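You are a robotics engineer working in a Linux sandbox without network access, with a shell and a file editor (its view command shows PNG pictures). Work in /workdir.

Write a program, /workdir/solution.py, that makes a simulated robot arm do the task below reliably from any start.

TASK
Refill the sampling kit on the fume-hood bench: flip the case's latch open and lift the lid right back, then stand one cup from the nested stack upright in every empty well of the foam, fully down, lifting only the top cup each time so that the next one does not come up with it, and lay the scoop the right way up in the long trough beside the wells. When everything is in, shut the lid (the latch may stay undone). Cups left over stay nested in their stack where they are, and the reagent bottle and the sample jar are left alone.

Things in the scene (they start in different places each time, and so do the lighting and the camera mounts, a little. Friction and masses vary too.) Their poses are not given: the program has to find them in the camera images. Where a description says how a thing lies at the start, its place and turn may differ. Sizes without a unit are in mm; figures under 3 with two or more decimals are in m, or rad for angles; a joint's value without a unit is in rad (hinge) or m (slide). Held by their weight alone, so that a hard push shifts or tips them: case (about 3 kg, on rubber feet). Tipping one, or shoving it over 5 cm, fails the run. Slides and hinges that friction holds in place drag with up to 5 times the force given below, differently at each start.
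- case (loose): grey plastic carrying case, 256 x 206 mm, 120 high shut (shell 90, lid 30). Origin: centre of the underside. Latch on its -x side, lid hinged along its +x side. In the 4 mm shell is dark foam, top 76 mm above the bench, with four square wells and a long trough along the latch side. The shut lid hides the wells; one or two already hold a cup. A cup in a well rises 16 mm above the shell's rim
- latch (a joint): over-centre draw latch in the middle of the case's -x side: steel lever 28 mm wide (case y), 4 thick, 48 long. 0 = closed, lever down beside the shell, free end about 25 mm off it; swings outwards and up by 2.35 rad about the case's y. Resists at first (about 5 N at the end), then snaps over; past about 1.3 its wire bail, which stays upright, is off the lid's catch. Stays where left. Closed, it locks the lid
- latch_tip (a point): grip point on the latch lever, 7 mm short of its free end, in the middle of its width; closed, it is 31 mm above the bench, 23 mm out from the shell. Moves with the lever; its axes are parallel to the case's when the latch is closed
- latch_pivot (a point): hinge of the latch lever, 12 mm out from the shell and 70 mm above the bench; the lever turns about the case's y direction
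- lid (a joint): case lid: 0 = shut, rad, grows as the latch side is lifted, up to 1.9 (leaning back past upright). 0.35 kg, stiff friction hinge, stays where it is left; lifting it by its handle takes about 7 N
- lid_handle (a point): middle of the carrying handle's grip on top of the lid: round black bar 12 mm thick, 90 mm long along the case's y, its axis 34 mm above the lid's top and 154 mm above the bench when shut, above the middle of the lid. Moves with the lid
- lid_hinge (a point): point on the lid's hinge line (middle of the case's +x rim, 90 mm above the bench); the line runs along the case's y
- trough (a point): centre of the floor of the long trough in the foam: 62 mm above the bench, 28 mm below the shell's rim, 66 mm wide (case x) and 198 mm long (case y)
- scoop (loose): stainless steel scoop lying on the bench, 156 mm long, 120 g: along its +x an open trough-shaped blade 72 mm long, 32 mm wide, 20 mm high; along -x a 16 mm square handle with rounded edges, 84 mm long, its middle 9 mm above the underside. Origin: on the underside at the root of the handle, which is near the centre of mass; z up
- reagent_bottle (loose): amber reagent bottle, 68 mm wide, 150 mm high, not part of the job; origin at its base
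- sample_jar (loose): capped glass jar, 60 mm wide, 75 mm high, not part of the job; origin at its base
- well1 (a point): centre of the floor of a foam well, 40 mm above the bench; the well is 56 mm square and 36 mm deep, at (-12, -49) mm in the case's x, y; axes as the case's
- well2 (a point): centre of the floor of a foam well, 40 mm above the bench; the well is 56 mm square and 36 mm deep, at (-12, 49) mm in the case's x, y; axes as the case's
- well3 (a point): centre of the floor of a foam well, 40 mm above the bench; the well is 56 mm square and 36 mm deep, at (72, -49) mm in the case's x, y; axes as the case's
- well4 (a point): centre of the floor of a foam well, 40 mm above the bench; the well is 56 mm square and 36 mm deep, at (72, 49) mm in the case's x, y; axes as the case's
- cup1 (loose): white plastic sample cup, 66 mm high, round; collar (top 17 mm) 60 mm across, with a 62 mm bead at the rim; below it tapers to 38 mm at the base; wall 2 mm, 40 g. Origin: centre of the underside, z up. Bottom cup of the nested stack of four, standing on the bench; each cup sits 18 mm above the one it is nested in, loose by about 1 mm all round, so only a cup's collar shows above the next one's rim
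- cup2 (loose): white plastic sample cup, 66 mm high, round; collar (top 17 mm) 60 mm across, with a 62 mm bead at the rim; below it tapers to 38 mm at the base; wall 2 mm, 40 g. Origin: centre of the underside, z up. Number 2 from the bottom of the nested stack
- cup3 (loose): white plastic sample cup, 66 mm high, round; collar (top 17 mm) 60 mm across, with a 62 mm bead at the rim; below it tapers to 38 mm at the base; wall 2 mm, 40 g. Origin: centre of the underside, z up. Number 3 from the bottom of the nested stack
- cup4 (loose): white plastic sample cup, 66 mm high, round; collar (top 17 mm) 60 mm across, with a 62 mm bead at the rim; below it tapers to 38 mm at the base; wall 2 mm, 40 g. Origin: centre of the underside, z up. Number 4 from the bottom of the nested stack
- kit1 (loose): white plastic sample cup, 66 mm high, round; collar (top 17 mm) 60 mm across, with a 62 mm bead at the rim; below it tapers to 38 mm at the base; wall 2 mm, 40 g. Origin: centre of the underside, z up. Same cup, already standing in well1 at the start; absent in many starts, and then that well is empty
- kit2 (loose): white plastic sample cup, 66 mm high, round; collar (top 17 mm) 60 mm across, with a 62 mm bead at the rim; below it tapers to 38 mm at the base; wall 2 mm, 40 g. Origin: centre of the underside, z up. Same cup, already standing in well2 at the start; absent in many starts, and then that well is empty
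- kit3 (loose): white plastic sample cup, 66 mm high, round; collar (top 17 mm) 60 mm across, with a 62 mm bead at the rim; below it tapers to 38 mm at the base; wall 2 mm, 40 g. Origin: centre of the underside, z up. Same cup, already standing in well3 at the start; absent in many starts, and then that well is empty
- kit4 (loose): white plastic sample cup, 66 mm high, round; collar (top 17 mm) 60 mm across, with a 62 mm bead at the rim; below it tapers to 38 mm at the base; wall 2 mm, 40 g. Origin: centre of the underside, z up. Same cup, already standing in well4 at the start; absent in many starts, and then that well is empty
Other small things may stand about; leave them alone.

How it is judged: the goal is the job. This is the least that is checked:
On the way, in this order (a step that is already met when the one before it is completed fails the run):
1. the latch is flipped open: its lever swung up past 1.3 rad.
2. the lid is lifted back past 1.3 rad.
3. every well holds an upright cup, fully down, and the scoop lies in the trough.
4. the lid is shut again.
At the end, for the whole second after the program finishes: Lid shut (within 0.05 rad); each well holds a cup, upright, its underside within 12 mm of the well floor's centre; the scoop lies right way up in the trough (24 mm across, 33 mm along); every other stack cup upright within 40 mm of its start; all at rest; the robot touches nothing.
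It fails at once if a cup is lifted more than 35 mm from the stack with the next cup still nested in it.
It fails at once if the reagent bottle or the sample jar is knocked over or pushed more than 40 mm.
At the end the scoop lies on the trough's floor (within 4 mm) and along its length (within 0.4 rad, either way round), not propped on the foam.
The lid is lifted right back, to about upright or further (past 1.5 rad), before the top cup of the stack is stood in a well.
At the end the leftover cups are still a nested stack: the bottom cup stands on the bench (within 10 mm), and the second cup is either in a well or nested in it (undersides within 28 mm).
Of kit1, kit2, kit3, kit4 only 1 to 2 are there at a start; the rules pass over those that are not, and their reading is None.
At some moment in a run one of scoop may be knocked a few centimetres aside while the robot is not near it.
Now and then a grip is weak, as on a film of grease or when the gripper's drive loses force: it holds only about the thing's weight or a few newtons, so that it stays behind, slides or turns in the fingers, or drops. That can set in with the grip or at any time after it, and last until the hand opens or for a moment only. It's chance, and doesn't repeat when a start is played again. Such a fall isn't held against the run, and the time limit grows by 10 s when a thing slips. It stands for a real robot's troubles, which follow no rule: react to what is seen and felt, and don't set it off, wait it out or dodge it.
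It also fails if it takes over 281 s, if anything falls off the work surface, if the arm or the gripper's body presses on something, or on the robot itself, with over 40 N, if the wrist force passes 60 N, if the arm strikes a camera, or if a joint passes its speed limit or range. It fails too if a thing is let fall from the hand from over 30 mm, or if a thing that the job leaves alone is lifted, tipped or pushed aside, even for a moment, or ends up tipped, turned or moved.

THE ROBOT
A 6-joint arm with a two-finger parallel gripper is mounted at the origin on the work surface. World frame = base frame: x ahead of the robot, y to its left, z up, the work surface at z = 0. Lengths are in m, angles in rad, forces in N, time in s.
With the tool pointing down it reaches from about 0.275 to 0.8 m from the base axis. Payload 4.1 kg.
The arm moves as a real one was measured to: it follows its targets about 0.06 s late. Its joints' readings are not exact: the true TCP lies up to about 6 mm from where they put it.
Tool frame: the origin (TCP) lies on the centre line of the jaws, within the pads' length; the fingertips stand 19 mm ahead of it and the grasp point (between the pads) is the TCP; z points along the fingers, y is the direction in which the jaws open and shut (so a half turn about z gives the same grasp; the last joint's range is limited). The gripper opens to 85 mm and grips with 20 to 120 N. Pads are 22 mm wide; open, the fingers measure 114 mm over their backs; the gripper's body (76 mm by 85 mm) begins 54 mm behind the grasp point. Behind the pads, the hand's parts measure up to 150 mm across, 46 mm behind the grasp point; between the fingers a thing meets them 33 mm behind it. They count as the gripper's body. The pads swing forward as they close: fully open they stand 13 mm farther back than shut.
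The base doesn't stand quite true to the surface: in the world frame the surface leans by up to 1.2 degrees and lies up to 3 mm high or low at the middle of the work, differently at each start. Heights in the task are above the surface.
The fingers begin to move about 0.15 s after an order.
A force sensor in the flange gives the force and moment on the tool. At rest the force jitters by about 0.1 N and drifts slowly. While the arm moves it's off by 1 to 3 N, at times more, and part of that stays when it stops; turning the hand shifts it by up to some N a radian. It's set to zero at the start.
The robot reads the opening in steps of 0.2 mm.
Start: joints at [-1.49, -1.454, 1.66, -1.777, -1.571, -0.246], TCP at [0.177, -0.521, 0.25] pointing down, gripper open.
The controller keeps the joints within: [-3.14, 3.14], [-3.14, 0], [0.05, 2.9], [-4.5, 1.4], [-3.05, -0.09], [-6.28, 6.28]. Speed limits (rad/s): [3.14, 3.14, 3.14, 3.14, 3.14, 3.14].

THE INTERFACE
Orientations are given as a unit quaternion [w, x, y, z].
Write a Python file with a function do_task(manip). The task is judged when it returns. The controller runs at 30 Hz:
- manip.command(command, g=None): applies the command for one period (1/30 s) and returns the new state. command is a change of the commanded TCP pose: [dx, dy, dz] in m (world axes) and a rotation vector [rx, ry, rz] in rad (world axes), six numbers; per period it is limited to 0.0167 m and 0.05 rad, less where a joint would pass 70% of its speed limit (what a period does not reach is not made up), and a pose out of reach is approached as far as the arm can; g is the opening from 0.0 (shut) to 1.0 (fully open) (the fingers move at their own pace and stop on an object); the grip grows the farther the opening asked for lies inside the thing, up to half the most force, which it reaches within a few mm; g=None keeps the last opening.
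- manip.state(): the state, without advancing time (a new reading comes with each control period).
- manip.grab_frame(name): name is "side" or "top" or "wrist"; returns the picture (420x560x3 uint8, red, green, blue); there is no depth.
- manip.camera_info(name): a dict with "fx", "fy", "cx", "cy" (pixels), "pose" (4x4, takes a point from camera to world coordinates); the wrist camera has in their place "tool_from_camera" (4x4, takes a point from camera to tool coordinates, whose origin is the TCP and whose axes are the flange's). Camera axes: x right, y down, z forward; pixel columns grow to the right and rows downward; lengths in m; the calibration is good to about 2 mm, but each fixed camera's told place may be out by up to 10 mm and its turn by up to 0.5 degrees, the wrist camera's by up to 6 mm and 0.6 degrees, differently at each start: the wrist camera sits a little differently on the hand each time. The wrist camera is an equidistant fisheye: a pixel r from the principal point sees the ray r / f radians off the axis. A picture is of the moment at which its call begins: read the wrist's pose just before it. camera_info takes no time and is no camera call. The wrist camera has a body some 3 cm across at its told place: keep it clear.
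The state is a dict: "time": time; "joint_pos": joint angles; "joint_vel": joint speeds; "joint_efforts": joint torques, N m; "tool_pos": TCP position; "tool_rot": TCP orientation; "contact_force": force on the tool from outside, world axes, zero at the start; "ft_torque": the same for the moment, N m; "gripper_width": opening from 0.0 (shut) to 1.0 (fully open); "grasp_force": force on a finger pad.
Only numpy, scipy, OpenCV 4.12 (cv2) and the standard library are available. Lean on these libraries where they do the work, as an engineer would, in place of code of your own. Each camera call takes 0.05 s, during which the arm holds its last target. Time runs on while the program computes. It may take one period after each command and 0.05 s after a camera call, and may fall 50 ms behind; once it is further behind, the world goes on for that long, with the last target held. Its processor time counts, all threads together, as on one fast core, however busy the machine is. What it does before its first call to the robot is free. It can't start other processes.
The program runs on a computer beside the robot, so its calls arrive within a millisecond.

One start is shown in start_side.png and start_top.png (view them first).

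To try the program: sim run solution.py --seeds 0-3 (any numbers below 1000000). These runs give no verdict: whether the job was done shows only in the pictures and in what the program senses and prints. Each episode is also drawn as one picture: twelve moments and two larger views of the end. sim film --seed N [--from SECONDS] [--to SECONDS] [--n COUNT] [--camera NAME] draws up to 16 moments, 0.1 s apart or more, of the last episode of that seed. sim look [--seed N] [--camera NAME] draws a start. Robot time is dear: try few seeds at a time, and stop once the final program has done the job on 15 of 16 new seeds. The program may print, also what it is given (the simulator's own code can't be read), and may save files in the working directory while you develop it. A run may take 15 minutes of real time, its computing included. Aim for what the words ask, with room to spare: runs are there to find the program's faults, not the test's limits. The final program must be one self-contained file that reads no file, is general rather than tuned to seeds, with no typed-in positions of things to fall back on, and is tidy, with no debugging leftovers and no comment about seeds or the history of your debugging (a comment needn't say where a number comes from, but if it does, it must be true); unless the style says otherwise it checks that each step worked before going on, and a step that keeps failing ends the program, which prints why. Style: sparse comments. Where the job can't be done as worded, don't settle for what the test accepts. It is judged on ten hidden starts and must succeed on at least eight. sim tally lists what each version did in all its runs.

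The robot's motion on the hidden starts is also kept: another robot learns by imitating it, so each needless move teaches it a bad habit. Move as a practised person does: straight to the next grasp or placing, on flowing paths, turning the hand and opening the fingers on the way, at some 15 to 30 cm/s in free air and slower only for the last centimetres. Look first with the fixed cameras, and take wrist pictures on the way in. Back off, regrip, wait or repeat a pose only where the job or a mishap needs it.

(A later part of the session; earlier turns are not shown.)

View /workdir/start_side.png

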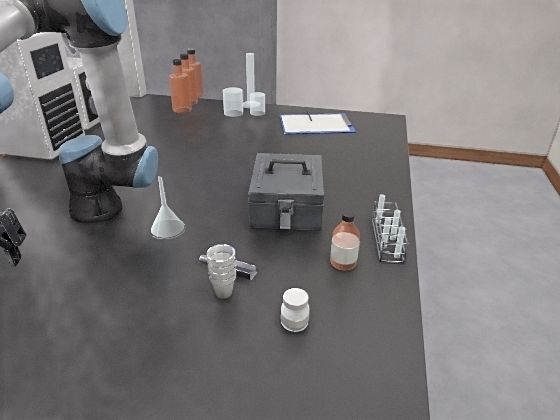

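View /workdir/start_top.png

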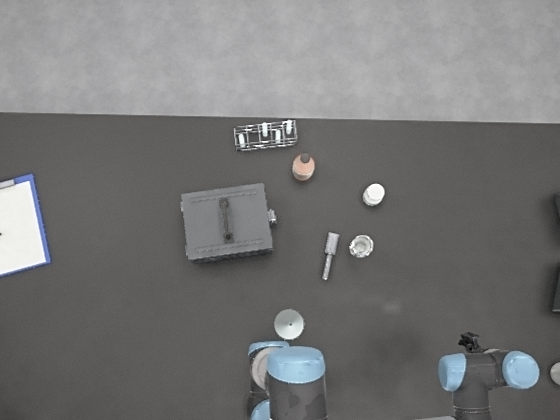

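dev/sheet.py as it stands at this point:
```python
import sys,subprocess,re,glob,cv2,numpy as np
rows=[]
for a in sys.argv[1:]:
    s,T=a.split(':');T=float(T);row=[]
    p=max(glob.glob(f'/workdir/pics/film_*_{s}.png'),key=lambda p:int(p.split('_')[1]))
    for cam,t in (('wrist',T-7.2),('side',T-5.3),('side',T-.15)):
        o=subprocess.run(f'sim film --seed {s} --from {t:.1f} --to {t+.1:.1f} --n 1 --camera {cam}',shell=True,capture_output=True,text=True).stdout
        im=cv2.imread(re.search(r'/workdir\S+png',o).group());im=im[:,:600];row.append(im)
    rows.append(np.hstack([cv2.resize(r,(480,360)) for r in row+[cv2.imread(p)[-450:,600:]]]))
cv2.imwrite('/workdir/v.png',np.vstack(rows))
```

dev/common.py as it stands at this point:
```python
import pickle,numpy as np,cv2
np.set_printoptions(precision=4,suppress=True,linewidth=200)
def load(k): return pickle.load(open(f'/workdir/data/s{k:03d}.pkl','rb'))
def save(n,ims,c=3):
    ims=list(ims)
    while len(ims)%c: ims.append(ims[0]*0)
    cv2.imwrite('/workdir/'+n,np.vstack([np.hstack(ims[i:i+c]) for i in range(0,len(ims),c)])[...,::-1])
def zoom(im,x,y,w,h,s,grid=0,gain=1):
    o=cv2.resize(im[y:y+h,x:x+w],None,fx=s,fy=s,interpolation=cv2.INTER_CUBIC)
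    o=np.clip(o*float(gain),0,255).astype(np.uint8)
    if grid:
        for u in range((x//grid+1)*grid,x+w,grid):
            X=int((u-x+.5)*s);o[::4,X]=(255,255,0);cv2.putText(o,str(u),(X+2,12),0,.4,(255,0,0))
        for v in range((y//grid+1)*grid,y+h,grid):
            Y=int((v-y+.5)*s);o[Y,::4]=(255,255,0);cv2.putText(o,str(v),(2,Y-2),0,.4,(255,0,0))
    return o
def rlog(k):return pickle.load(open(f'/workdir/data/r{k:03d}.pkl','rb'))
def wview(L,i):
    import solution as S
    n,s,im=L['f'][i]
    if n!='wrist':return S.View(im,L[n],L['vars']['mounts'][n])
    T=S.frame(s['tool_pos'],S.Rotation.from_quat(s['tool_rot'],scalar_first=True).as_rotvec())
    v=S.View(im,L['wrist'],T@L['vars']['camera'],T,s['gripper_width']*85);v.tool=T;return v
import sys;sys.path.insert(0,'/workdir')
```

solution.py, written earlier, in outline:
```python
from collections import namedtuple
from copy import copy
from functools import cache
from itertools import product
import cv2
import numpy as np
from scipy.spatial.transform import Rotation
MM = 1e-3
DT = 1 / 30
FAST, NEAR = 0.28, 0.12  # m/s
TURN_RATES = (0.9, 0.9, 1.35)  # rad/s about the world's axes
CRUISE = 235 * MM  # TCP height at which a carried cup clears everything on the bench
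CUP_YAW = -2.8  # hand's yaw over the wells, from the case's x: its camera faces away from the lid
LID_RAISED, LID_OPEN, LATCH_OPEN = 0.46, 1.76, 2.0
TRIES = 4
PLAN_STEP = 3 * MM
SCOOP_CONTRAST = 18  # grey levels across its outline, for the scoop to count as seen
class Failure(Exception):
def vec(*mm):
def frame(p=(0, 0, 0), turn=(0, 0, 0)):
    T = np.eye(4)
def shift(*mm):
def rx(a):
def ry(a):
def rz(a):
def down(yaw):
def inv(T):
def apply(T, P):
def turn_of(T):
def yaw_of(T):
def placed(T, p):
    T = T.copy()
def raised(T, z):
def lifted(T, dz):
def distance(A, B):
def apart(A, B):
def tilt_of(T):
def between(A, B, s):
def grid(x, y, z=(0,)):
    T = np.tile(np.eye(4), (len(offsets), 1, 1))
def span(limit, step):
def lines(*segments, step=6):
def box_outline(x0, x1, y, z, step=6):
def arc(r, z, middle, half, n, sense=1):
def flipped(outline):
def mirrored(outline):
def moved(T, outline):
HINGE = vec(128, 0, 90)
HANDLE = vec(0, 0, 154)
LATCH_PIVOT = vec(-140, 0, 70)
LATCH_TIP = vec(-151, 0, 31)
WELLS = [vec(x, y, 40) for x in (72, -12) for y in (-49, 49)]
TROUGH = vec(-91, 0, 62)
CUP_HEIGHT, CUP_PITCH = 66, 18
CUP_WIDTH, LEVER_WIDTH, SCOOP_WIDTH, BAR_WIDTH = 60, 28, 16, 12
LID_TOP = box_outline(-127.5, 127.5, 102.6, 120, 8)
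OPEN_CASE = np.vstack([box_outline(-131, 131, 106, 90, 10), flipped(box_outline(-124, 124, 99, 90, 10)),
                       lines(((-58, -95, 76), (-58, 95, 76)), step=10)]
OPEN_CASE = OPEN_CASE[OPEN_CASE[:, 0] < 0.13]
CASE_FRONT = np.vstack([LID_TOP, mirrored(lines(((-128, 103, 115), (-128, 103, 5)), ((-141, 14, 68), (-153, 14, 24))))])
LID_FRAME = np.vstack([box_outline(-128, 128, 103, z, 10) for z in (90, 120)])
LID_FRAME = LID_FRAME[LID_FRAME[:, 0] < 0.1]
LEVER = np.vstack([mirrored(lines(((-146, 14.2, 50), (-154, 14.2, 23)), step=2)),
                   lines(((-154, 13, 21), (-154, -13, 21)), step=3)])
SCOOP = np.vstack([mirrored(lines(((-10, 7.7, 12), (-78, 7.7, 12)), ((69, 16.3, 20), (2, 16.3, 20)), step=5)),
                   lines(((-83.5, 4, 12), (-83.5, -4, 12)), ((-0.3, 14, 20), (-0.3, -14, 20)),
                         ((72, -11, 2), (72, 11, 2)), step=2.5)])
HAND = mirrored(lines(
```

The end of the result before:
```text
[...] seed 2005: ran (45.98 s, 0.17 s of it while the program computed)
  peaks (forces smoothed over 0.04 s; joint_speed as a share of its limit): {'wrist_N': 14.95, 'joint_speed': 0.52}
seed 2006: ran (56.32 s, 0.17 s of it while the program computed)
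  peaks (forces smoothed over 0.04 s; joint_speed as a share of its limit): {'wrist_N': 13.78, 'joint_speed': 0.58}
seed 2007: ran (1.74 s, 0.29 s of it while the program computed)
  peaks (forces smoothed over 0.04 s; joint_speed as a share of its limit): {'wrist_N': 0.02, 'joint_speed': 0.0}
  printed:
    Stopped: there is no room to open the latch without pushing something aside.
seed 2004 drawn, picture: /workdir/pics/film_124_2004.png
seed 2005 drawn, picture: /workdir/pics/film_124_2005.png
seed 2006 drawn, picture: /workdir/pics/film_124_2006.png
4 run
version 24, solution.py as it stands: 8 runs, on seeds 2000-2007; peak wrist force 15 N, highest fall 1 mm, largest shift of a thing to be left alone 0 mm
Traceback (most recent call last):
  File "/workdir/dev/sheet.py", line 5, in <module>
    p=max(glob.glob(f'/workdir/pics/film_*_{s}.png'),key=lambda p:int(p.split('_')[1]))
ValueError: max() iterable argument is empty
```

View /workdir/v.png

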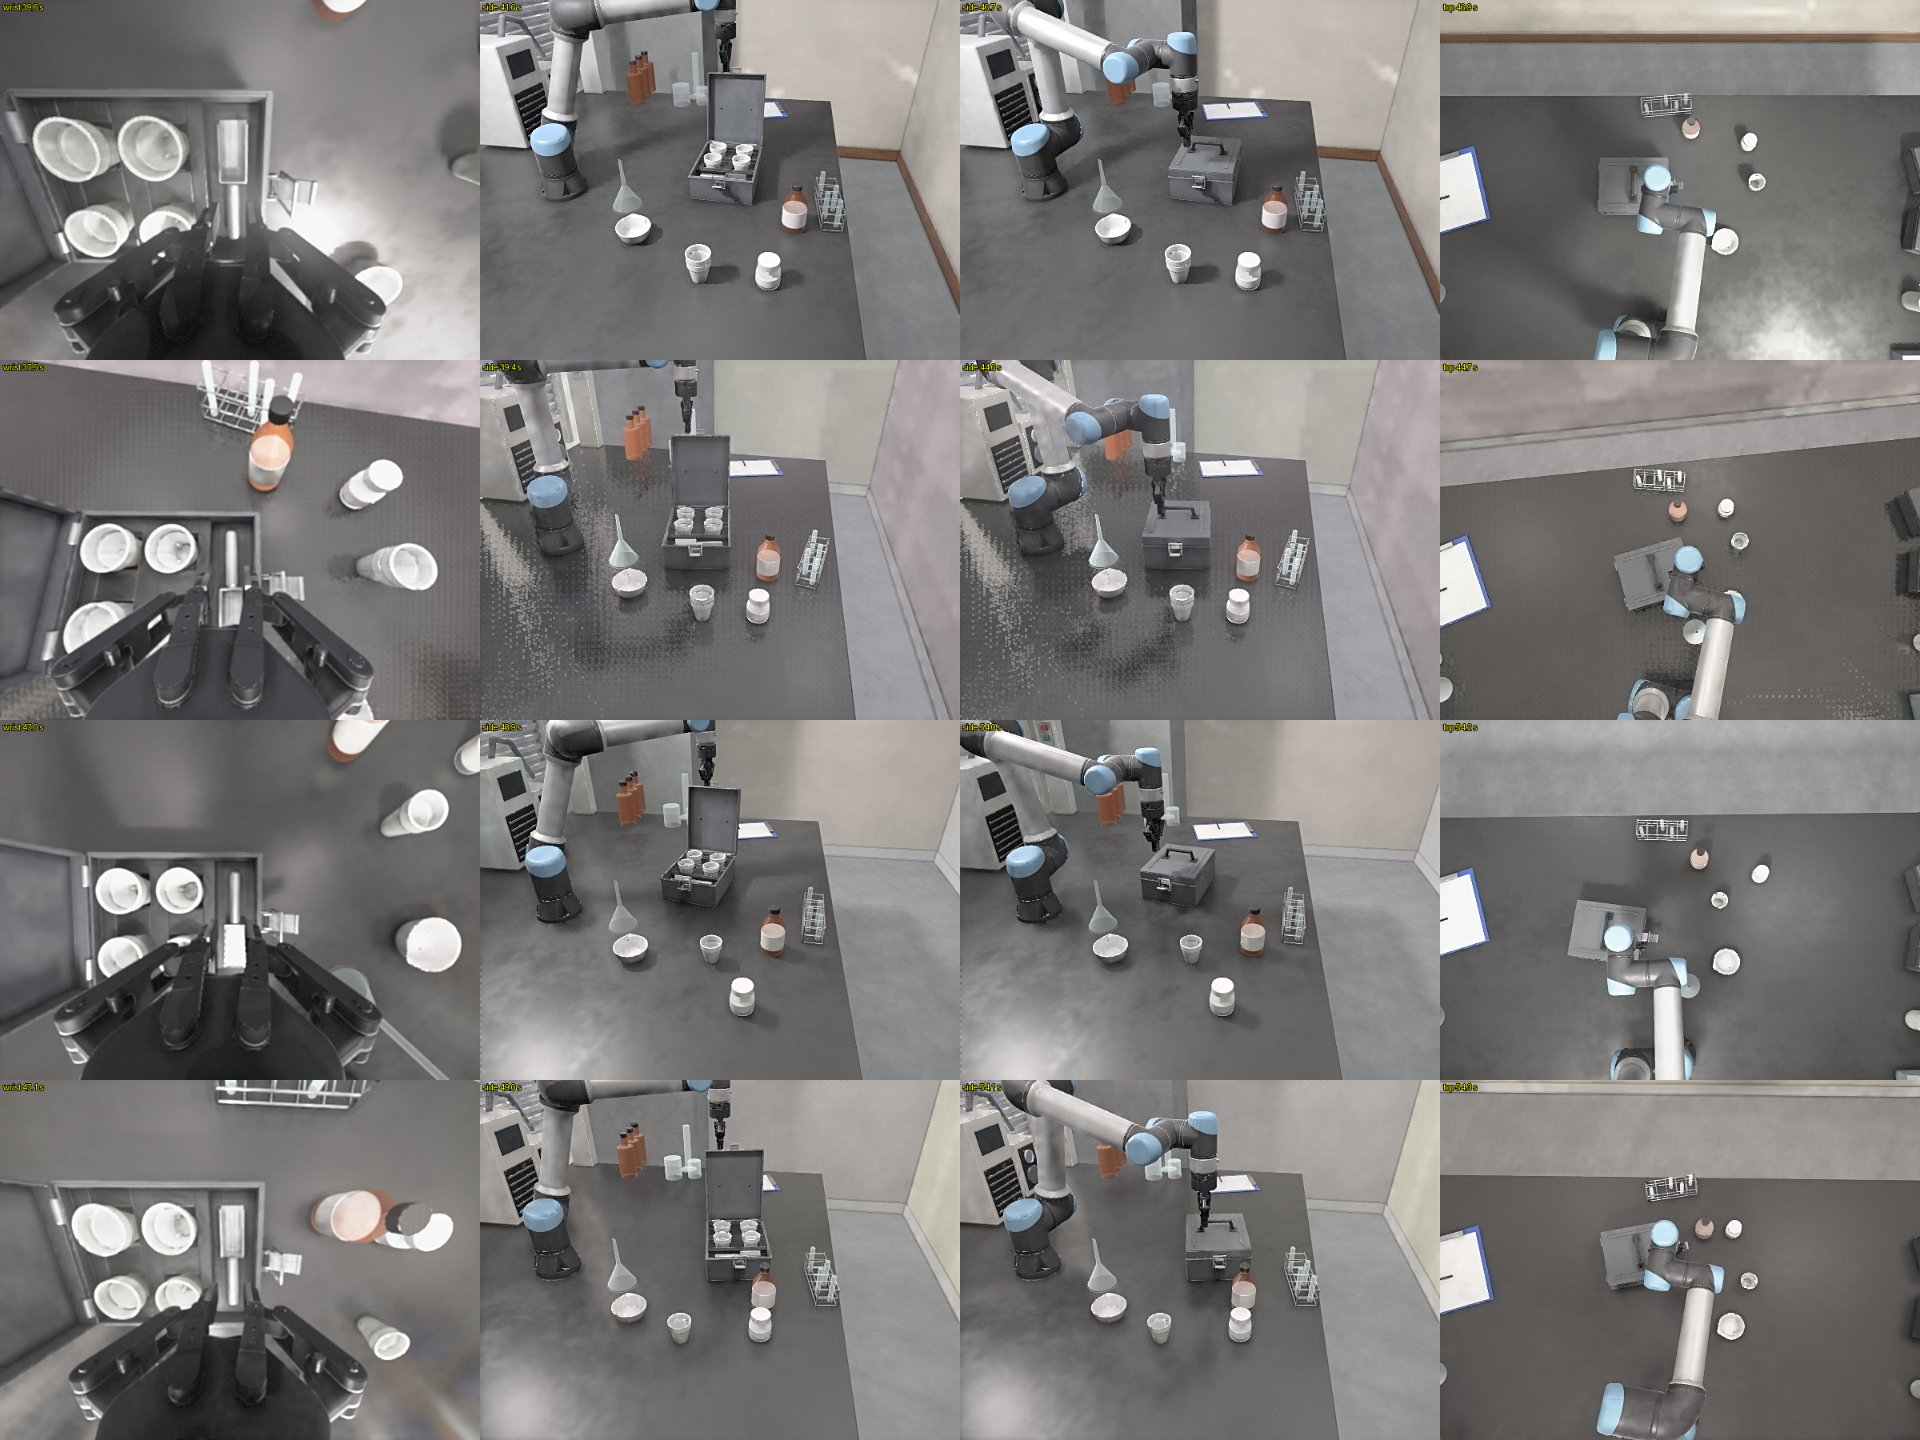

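```bash
cd /workdir; python3 dev/sheet.py 2004:54.05 2005:45.98 2006:56.32; cp v.png v1.png; cat dev/grab.py; ls data | grep -c '^s'; sim look --seed 2007
```

View /workdir/v1.png

```text
import numpy as np, pickle, os, time
def do_task(m):
    d={n:(m.grab_frame(n),m.camera_info(n)) for n in('side','top','wrist')}
    d['state']=m.state()
    import uuid;k=uuid.uuid4().hex[:6]
    pickle.dump(d,open(f'/workdir/data/g{k}.pkl','wb'))
    print('file',k)
84
picture: /workdir/pics/look_30.png
```

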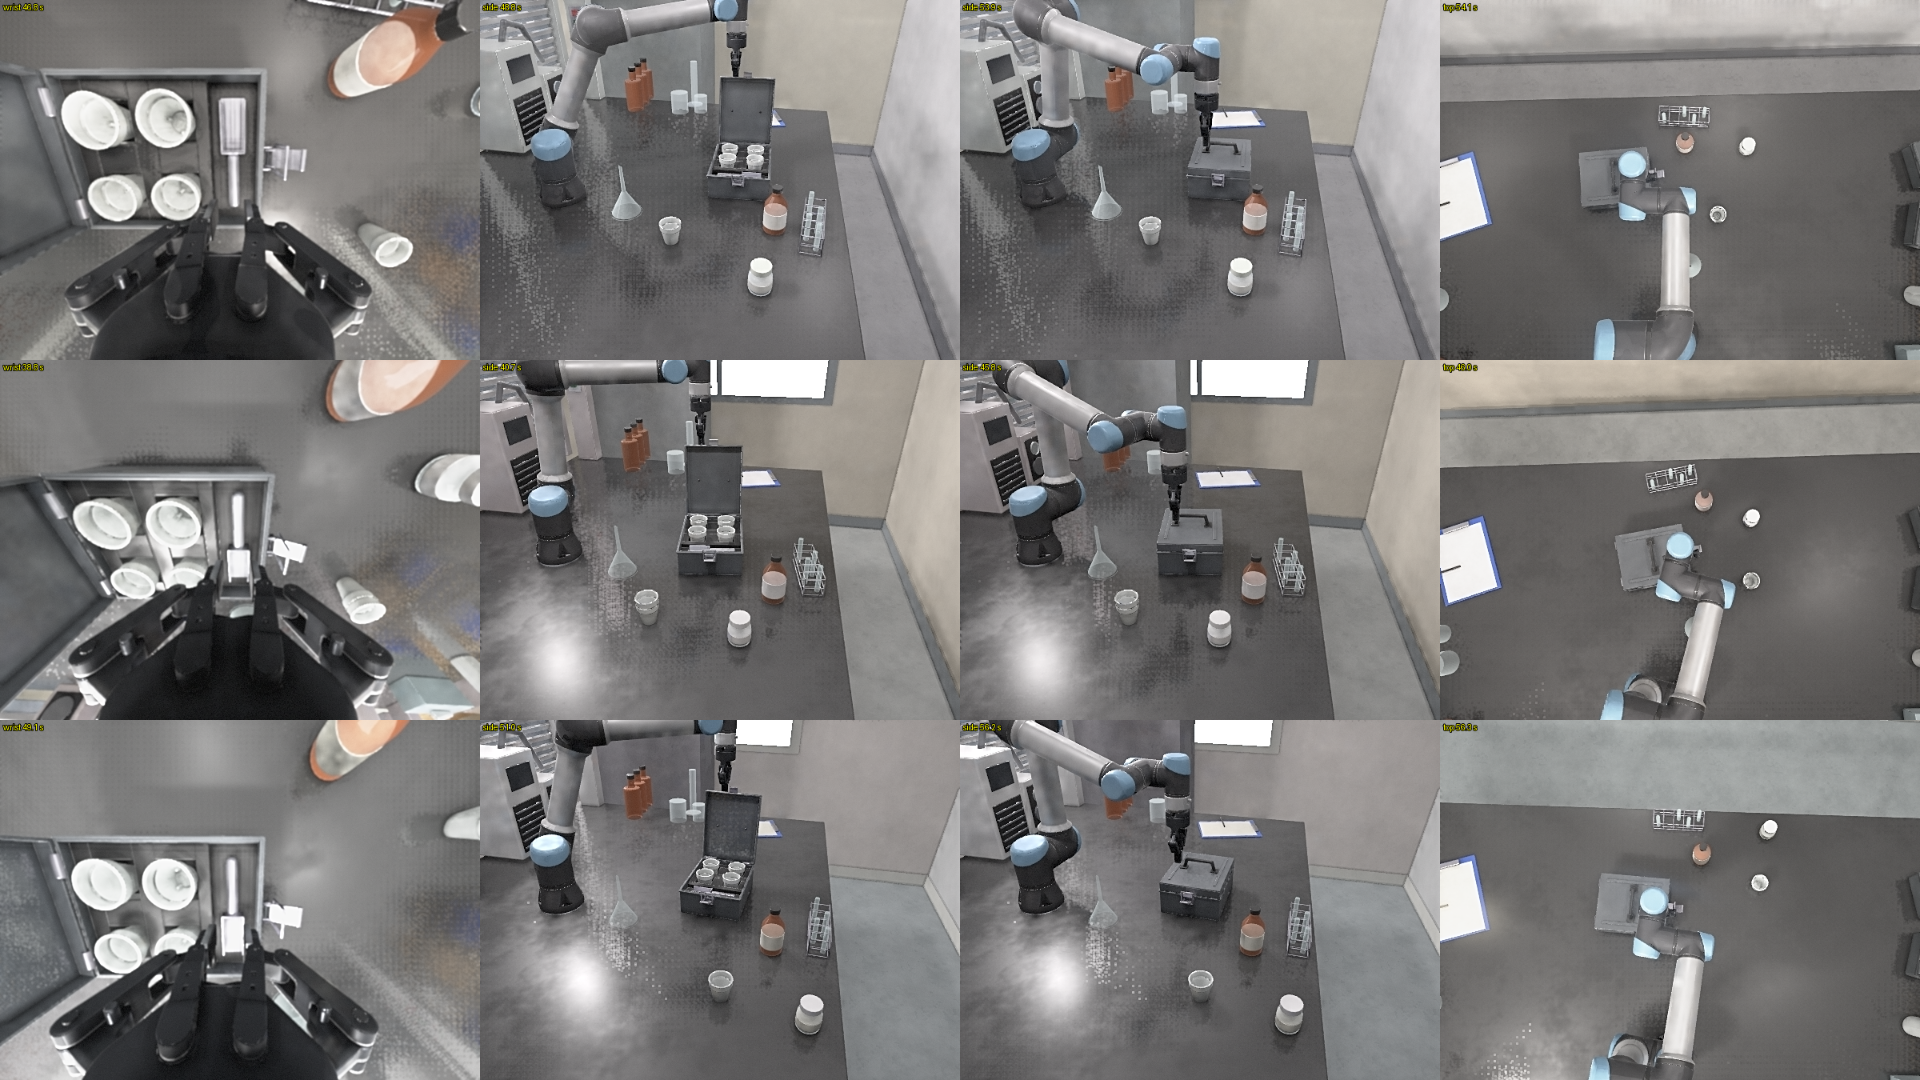

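```bash
cd /workdir; sim run dev/grab.py --seeds 2007 | grep file; mv data/g*.pkl data/s2007.pkl; cd dev; cat > t32.py <<'E'
from common import *
from solution import *
class M:
    def __init__(s,d):s.d=d
    def state(s):return s.d['state']
    def camera_info(s,n):return s.d[n][1]
    def grab_frame(s,n):return s.d[n][0]
def job(k):
    j=Job(M(load(k)));j.calibrate_wrist();j.survey();return j
if __name__=='__main__':
  ims=[]
  for k in (2007,14,129):
    j=job(k);print(k,j.case[:2,3],yaw_of(j.case),[((apply(inv(j.case),c.base)[:2]*1e3).round(),round(float(c.radius)*1e3),c.height) for c in j.standing()[2:]])
    for v in j.first:
        o=v.rgb.copy()
        def dr(sh,T,c):
            for u in v.edges(v.outline(sh,T),T)[0]:cv2.circle(o,(u+.5).astype(int),0,c)
        dr(CASE_FRONT,j.case,(255,0,0))
        for c in j.standing():dr(arc(c.radius*1e3,c.height*1e3,0,3,20),frame(c.base),(0,0,255))
        ims.append(zoom(o,170,100,300,230,2))
  save('v.png',ims[::2]+ims[1::2])
E
python3 t32.py
```

View /workdir/v.png

```text
    file 57b785
2007 [0.6459 0.0802] 1.6355102282695084 [(array([-210.,  -51.]), 16, 0.15), (array([-576.,  551.]), 39, 0.078), (array([-405.,  -29.]), 31, 0.078), (array([-272.,  137.]), 32, 0.12)]
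14 [0.6485 0.1092] 1.7215483112996806 [(array([-204.,  -54.]), 16, 0.15), (array([-247.,  349.]), 49, 0.078), (array([-553.,  618.]), 39, 0.078), (array([-408.,    6.]), 32, 0.078), (array([-426.,  177.]), 32, 0.12)]
129 [0.6269 0.1092] 1.735077504455303 [(array([-213.,  -79.]), 16, 0.15), (array([-254.,  336.]), 50, 0.078), (array([-95., 402.]), 45, 0.16), (array([-553.,  596.]), 39, 0.078), (array([-365.,  -26.]), 31, 0.078), (array([-411.,   55.]), 32, 0.12)]
```

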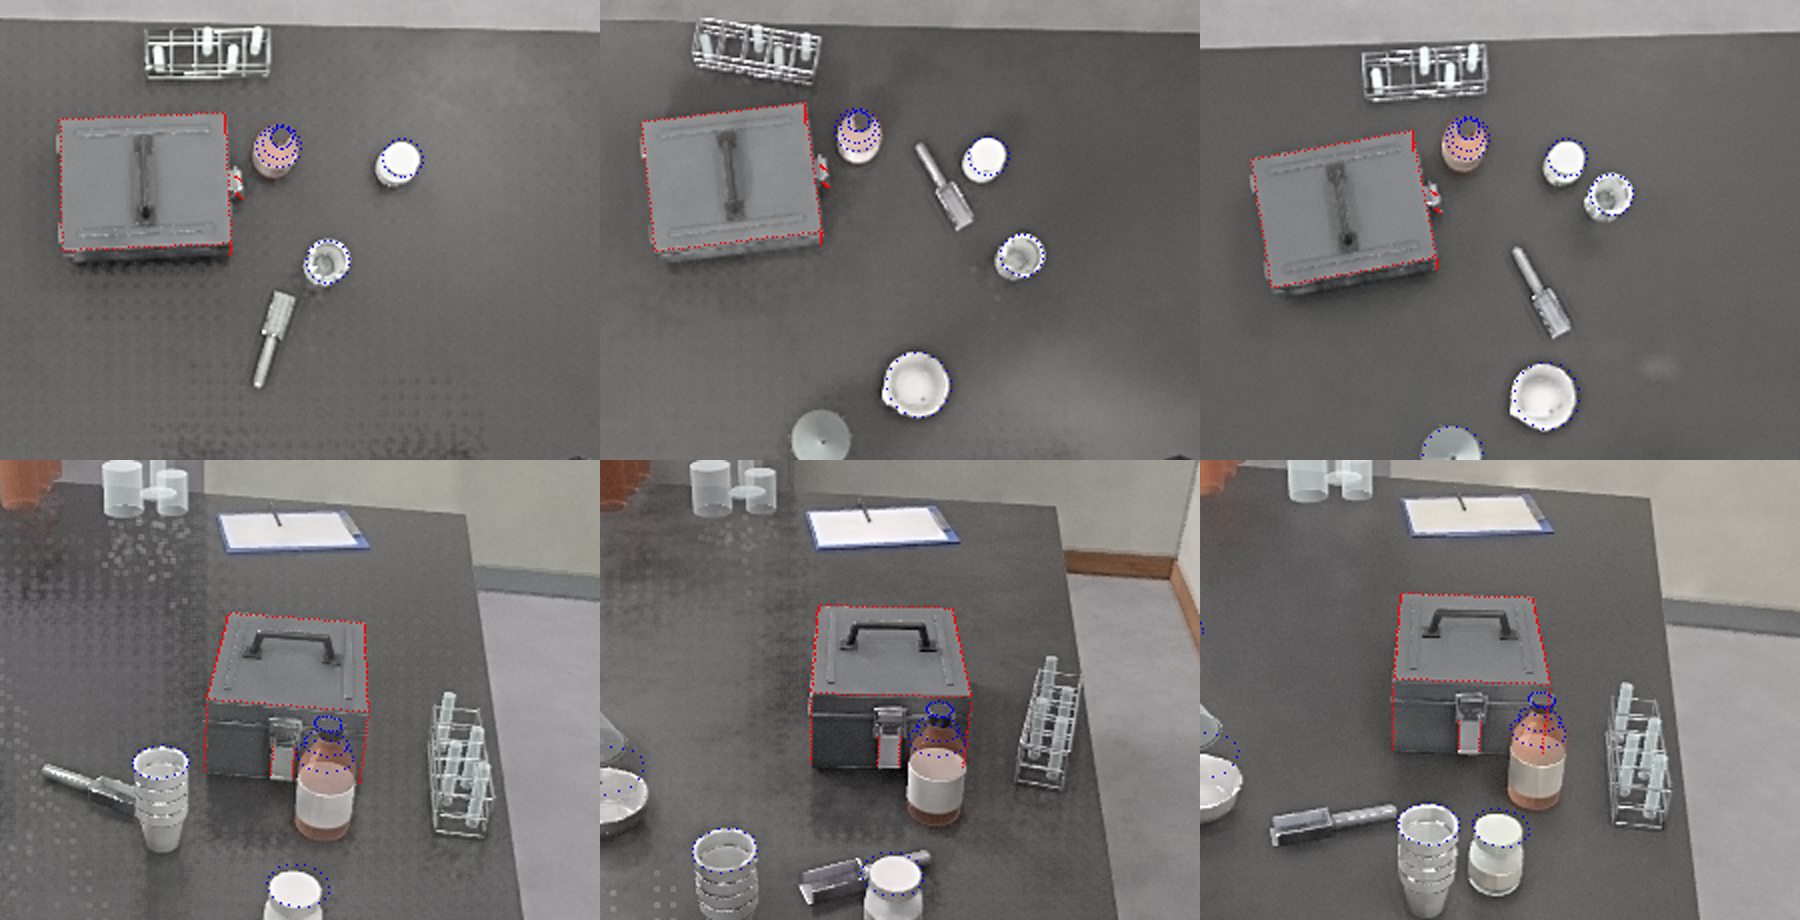

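```bash
cd /workdir/dev; cat > t33.py <<'E'
from t32 import *
for k in (2007,14):
    j=job(k);C=j.case
    case=[Box(C@shift(0,0,60),vec(130,105,60)),Box(C@shift(-137,0,92),vec(8,21,25)),Box(C@shift(0,0,-100),vec(2000,2000,100))]
    R=[]
    for t,l,s in product((.3,.45,.6,.75),(0,-.15,-.3,-.45,-.6,-.75),(.15,0,-.15,-.3,-.45,-.6)):
        def pinch(a):
            return C@frame(apply(hinged(LATCH_PIVOT,a),LATCH_TIP))@rz(s)@ry(-np.interp(a,(0,.6,2),(t,min(t,.4),.2)))@rx(l)@down(0)@shift(-4,0,-11)
        P=[pinch(a) for a in (0,.6,1.2,2)];P+=[P[0]@shift(0,0,-50)]
        R.append((round(np.arccos(abs((inv(C)@P[0])[1,1])),2),round(clearance(P,40,j.standing())*1e3),round(clearance(P,40,case)*1e3),t,l,s))
    for need in (0,4,8,12):print(k,need,sorted(r for r in R if r[1]>=need and r[2]>=2)[:3])
E
python3 t33.py | sed 's/np.float64//g'
```

```text
2007 0 []
2007 4 []
2007 8 []
2007 12 []
14 0 []
14 4 []
14 8 []
14 12 []
```

```bash
cd /workdir/dev; cat >> t33.py <<'E'
    print([r for r in R if r[4]==0 and r[5]==0]);print(sorted(R,key=lambda r:-min(r[1],r[2]))[:4]);print(sorted(r for r in R if r[1]>=6)[:4])
E
python3 t33.py | sed 's/np.float64//g' | grep -v '\[\]'
```

```text
[((0.0), -23, -7, 0.3, 0, 0), ((0.0), -26, 5, 0.45, 0, 0), ((0.0), -27, 12, 0.6, 0, 0), ((0.0), -33, 11, 0.75, 0, 0)]
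[((0.72), -6, 4, 0.3, -0.75, 0.15), ((0.75), -6, -3, 0.3, -0.75, 0), ((0.8), -6, -5, 0.3, -0.75, -0.15), ((0.77), -6, -5, 0.45, -0.6, -0.3)]
[((0.0), -29, -7, 0.3, 0, 0), ((0.0), -32, 5, 0.45, 0, 0), ((0.0), -32, 12, 0.6, 0, 0), ((0.0), -32, 11, 0.75, 0, 0)]
[((0.82), -4, 0, 0.45, -0.75, -0.15), ((0.84), -4, 0, 0.6, -0.75, -0.15), ((0.86), -4, -3, 0.75, -0.75, -0.15), ((0.8), -4, -5, 0.3, -0.75, -0.15)]
```

```bash
cd /workdir; sim run solution.py --seeds 2008-2011 | tee /tmp/o; python3 dev/sheet.py $(sed -n 's/^seed \([0-9]*\): ran (\([0-9.]*\) s.*/\1:\2/p' /tmp/o); sim tally | tail -2
```

View /workdir/v.png

```text
seed 2008: ran (60.68 s, 0.23 s of it while the program computed)
  peaks (forces smoothed over 0.04 s; joint_speed as a share of its limit): {'wrist_N': 12.92, 'joint_speed': 0.56}
  printed:
    The grip did not hold at lifting; gripping again.
seed 2009: ran (49.85 s, 0.23 s of it while the program computed)
  peaks (forces smoothed over 0.04 s; joint_speed as a share of its limit): {'wrist_N': 13.69, 'joint_speed': 0.58}
seed 2010: ran (47.37 s, 0.25 s of it while the program computed)
  peaks (forces smoothed over 0.04 s; joint_speed as a share of its limit): {'wrist_N': 18.79, 'joint_speed': 0.56}
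seed 2011: ran (55.09 s, 0.17 s of it while the program computed)
  peaks (forces smoothed over 0.04 s; joint_speed as a share of its limit): {'wrist_N': 12.81, 'joint_speed': 0.54}
seed 2008 drawn, picture: /workdir/pics/film_129_2008.png
seed 2009 drawn, picture: /workdir/pics/film_129_2009.png
seed 2010 drawn, picture: /workdir/pics/film_129_2010.png
seed 2011 drawn, picture: /workdir/pics/film_129_2011.png
4 run
version 23, dev/try.py: 1 runs, on seeds 1001; peak wrist force 17 N, highest fall 1 mm, largest shift of a thing to be left alone 0 mm
version 24, solution.py as it stands: 12 runs, on seeds 2000-2011; peak wrist force 19 N, highest fall 1 mm, largest shift of a thing to be left alone 0 mm
```

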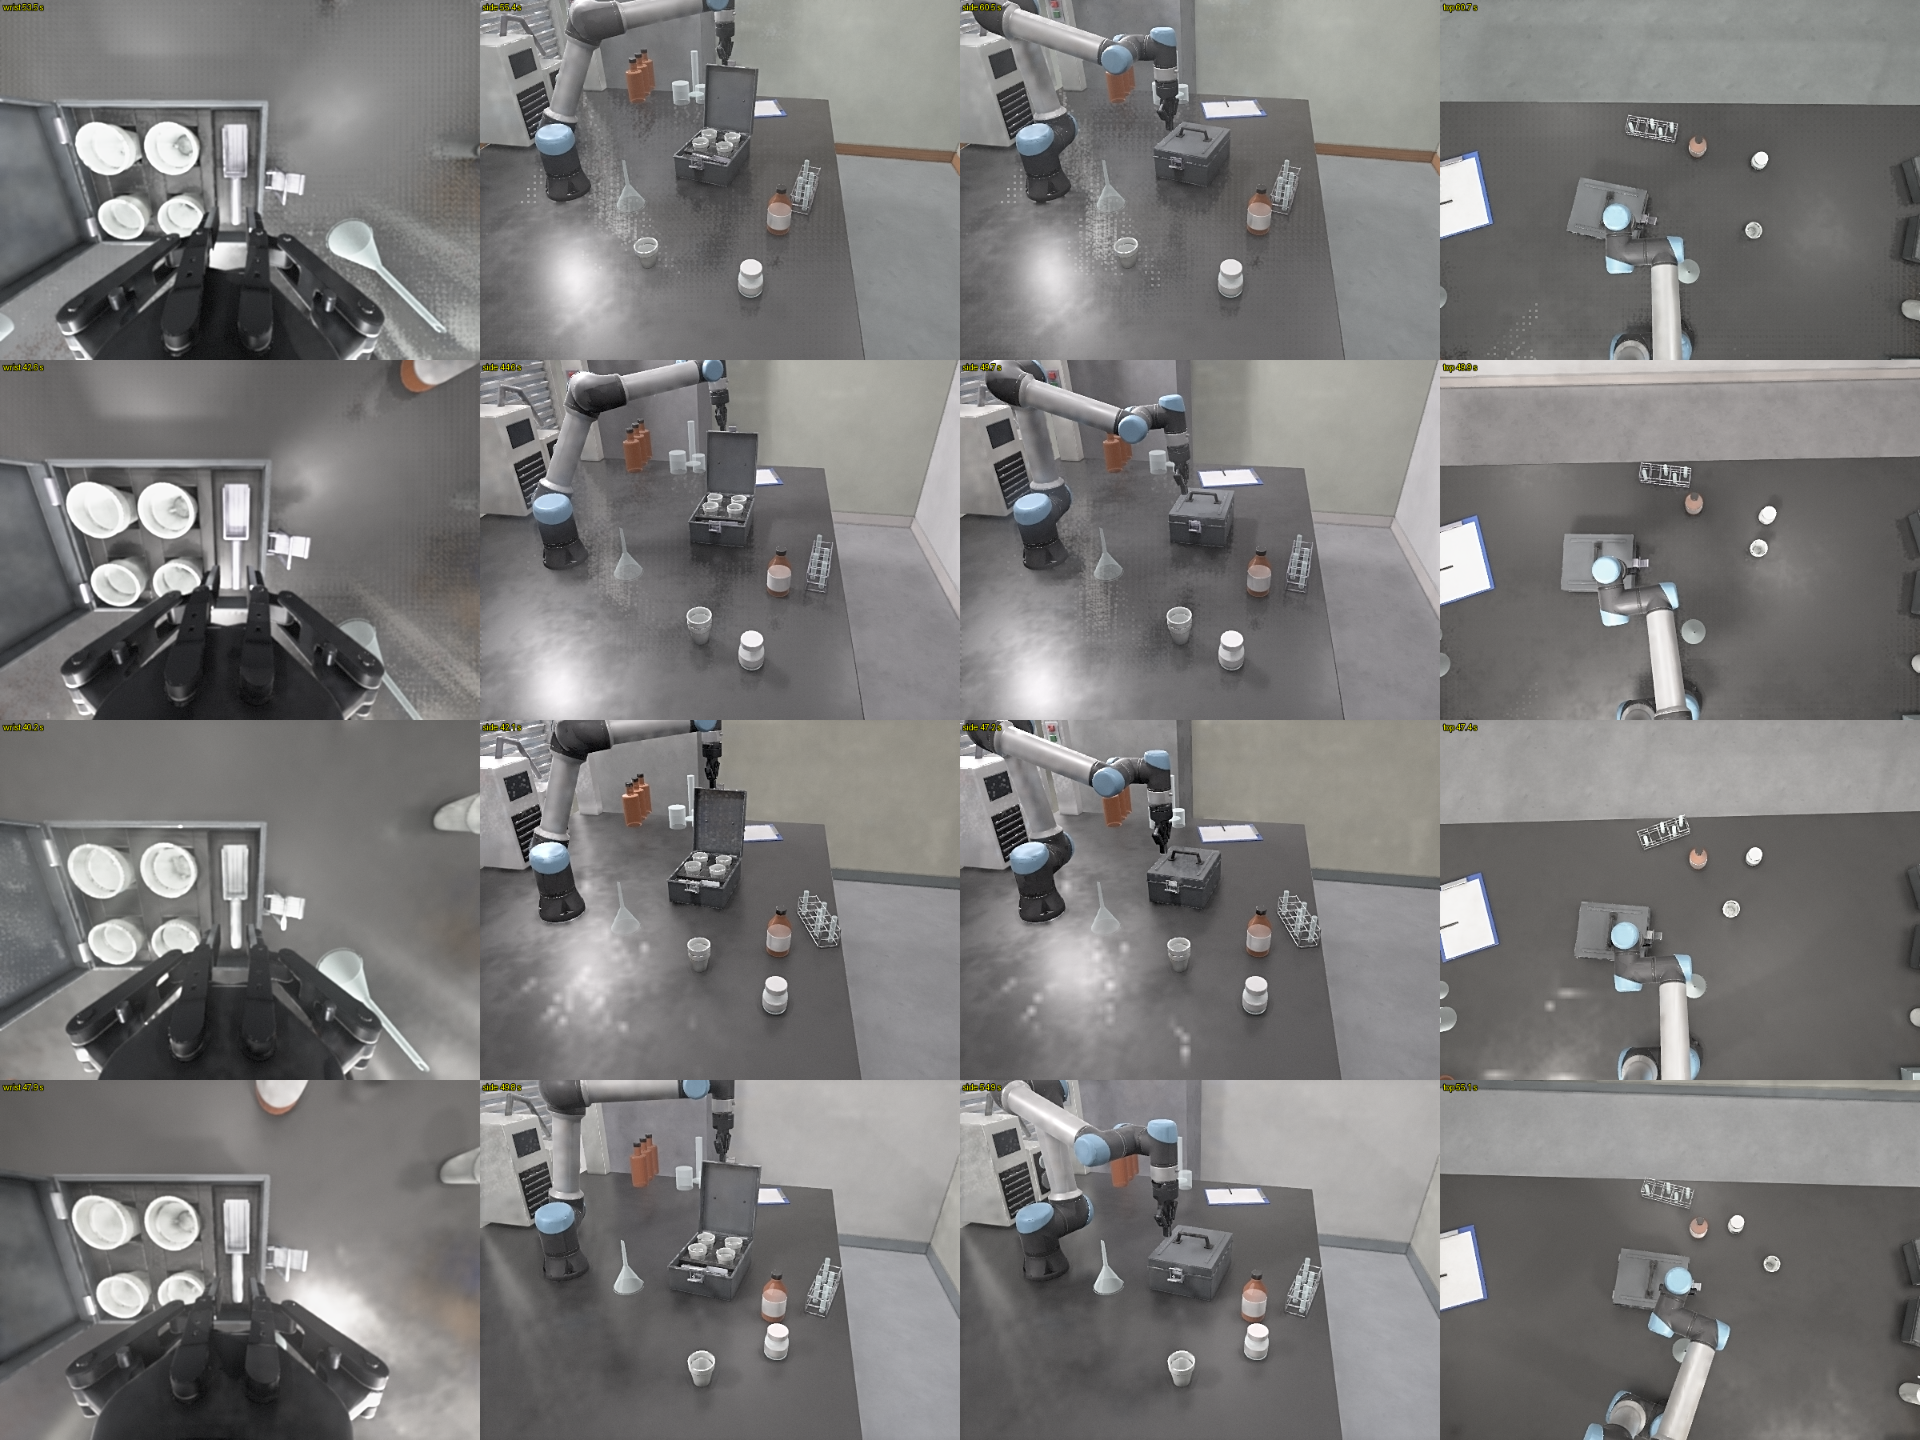

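```bash
cd /workdir; sim run solution.py --seeds 2012-2015 | tee /tmp/o; python3 dev/sheet.py $(sed -n 's/^seed \([0-9]*\): ran (\([0-9.]*\) s.*/\1:\2/p' /tmp/o); sim tally | tail -1
```

View /workdir/v.png

```text
seed 2012: ran (57.18 s, 0.23 s of it while the program computed)
  peaks (forces smoothed over 0.04 s; joint_speed as a share of its limit): {'wrist_N': 14.44, 'joint_speed': 0.52}
seed 2013: ran (57.48 s, 0.23 s of it while the program computed)
  peaks (forces smoothed over 0.04 s; joint_speed as a share of its limit): {'wrist_N': 14.27, 'joint_speed': 0.51}
seed 2014: ran (46.55 s, 0.23 s of it while the program computed)
  peaks (forces smoothed over 0.04 s; joint_speed as a share of its limit): {'wrist_N': 12.01, 'joint_speed': 0.52}
seed 2015: ran (48.64 s, 0.26 s of it while the program computed)
  peaks (forces smoothed over 0.04 s; joint_speed as a share of its limit): {'wrist_N': 13.75, 'joint_speed': 0.53}
seed 2012 drawn, picture: /workdir/pics/film_133_2012.png
seed 2013 drawn, picture: /workdir/pics/film_133_2013.png
seed 2014 drawn, picture: /workdir/pics/film_133_2014.png
seed 2015 drawn, picture: /workdir/pics/film_133_2015.png
4 run
version 24, solution.py as it stands: 16 runs, on seeds 2000-2015; peak wrist force 19 N, highest fall 1 mm, largest shift of a thing to be left alone 0 mm
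```

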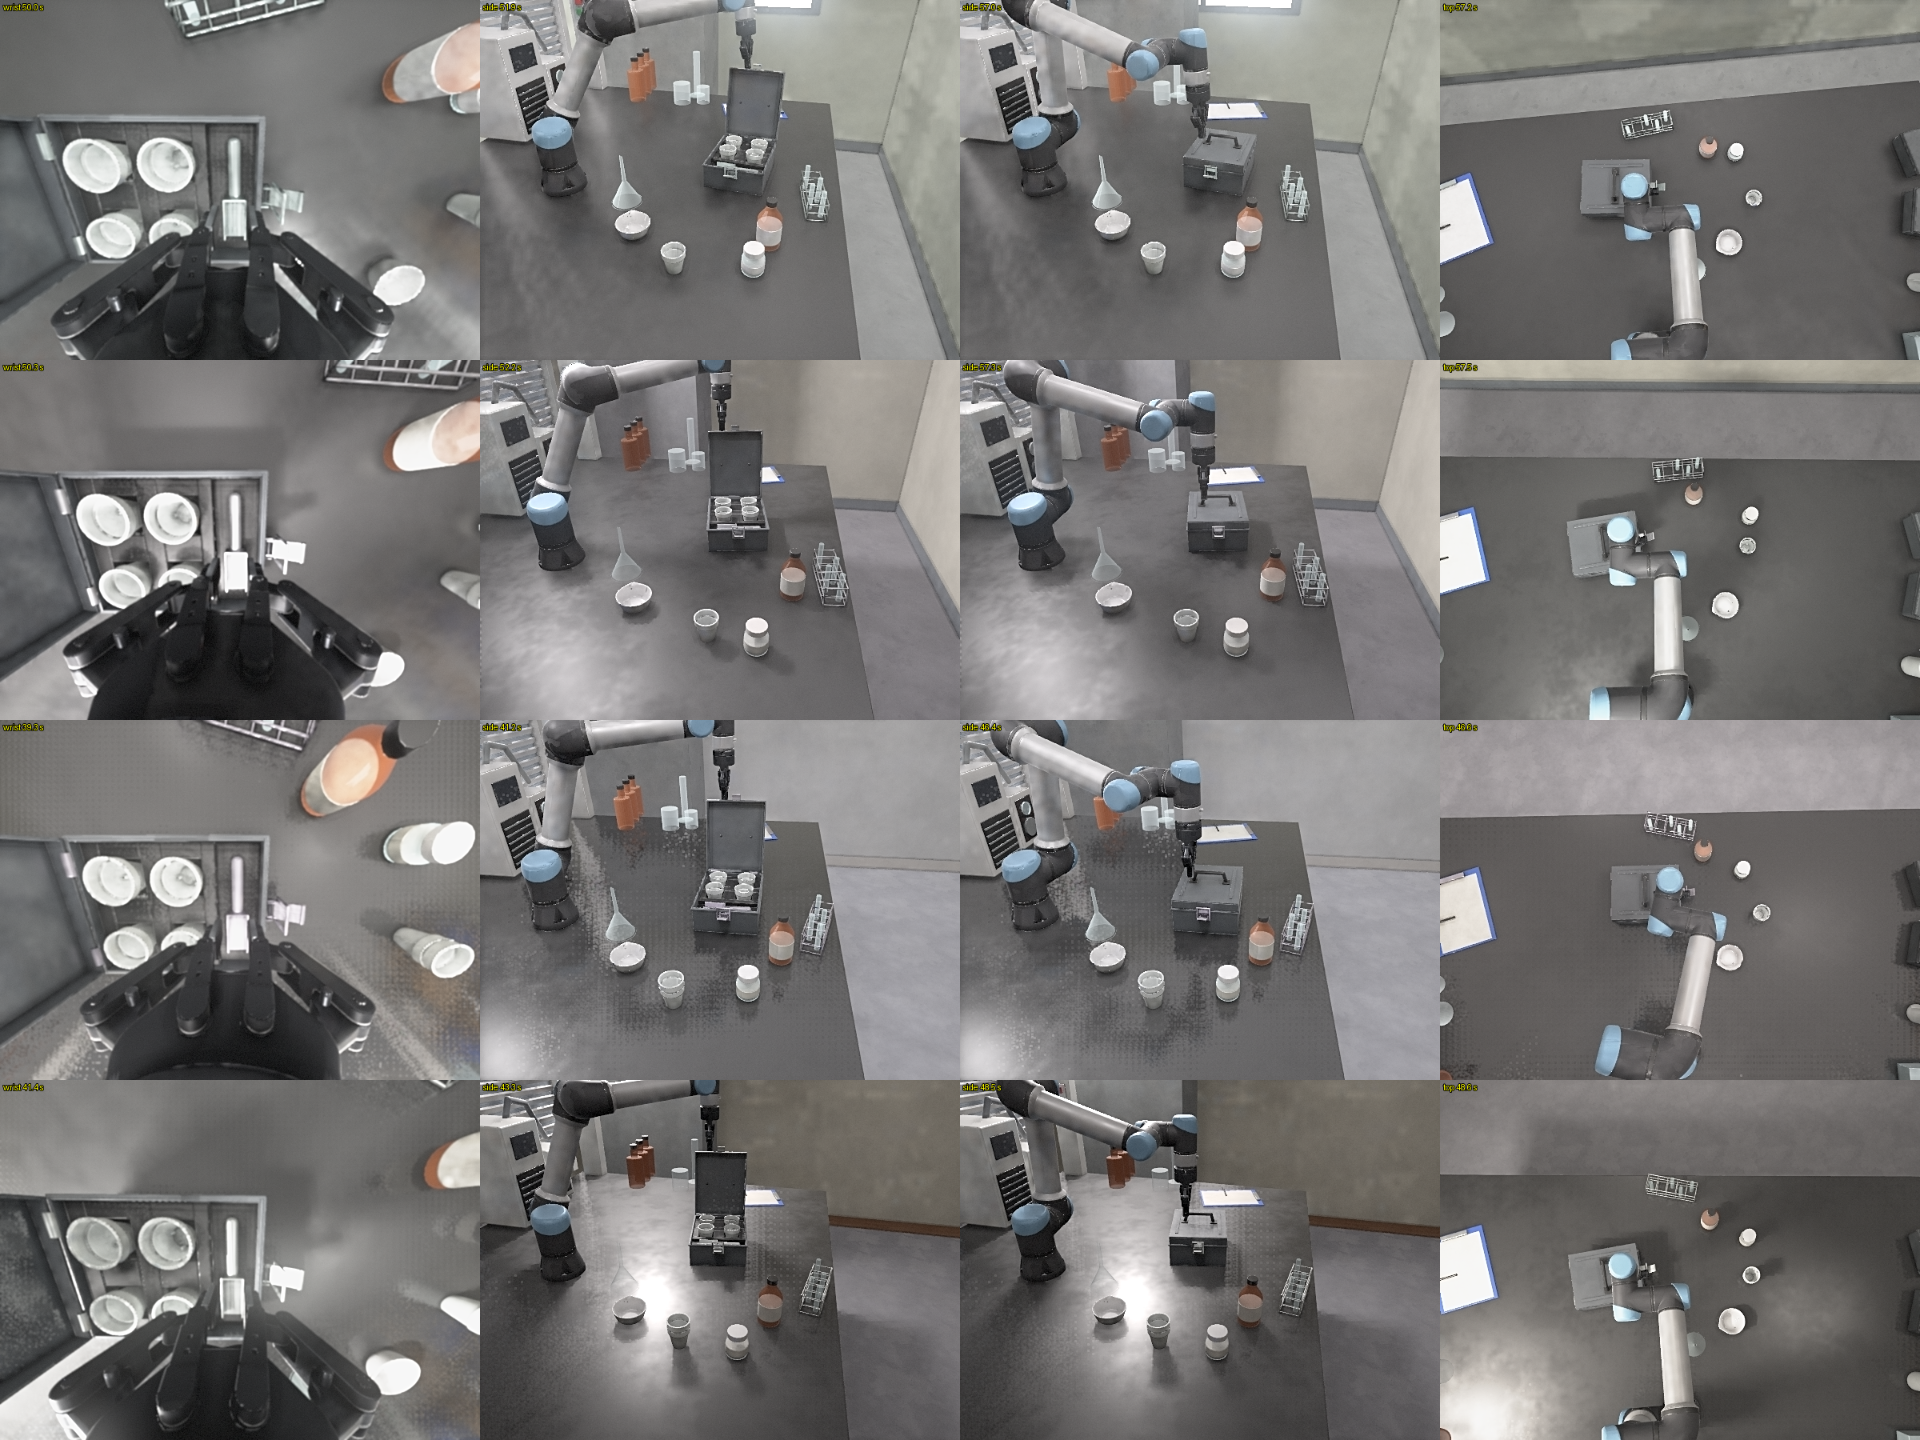

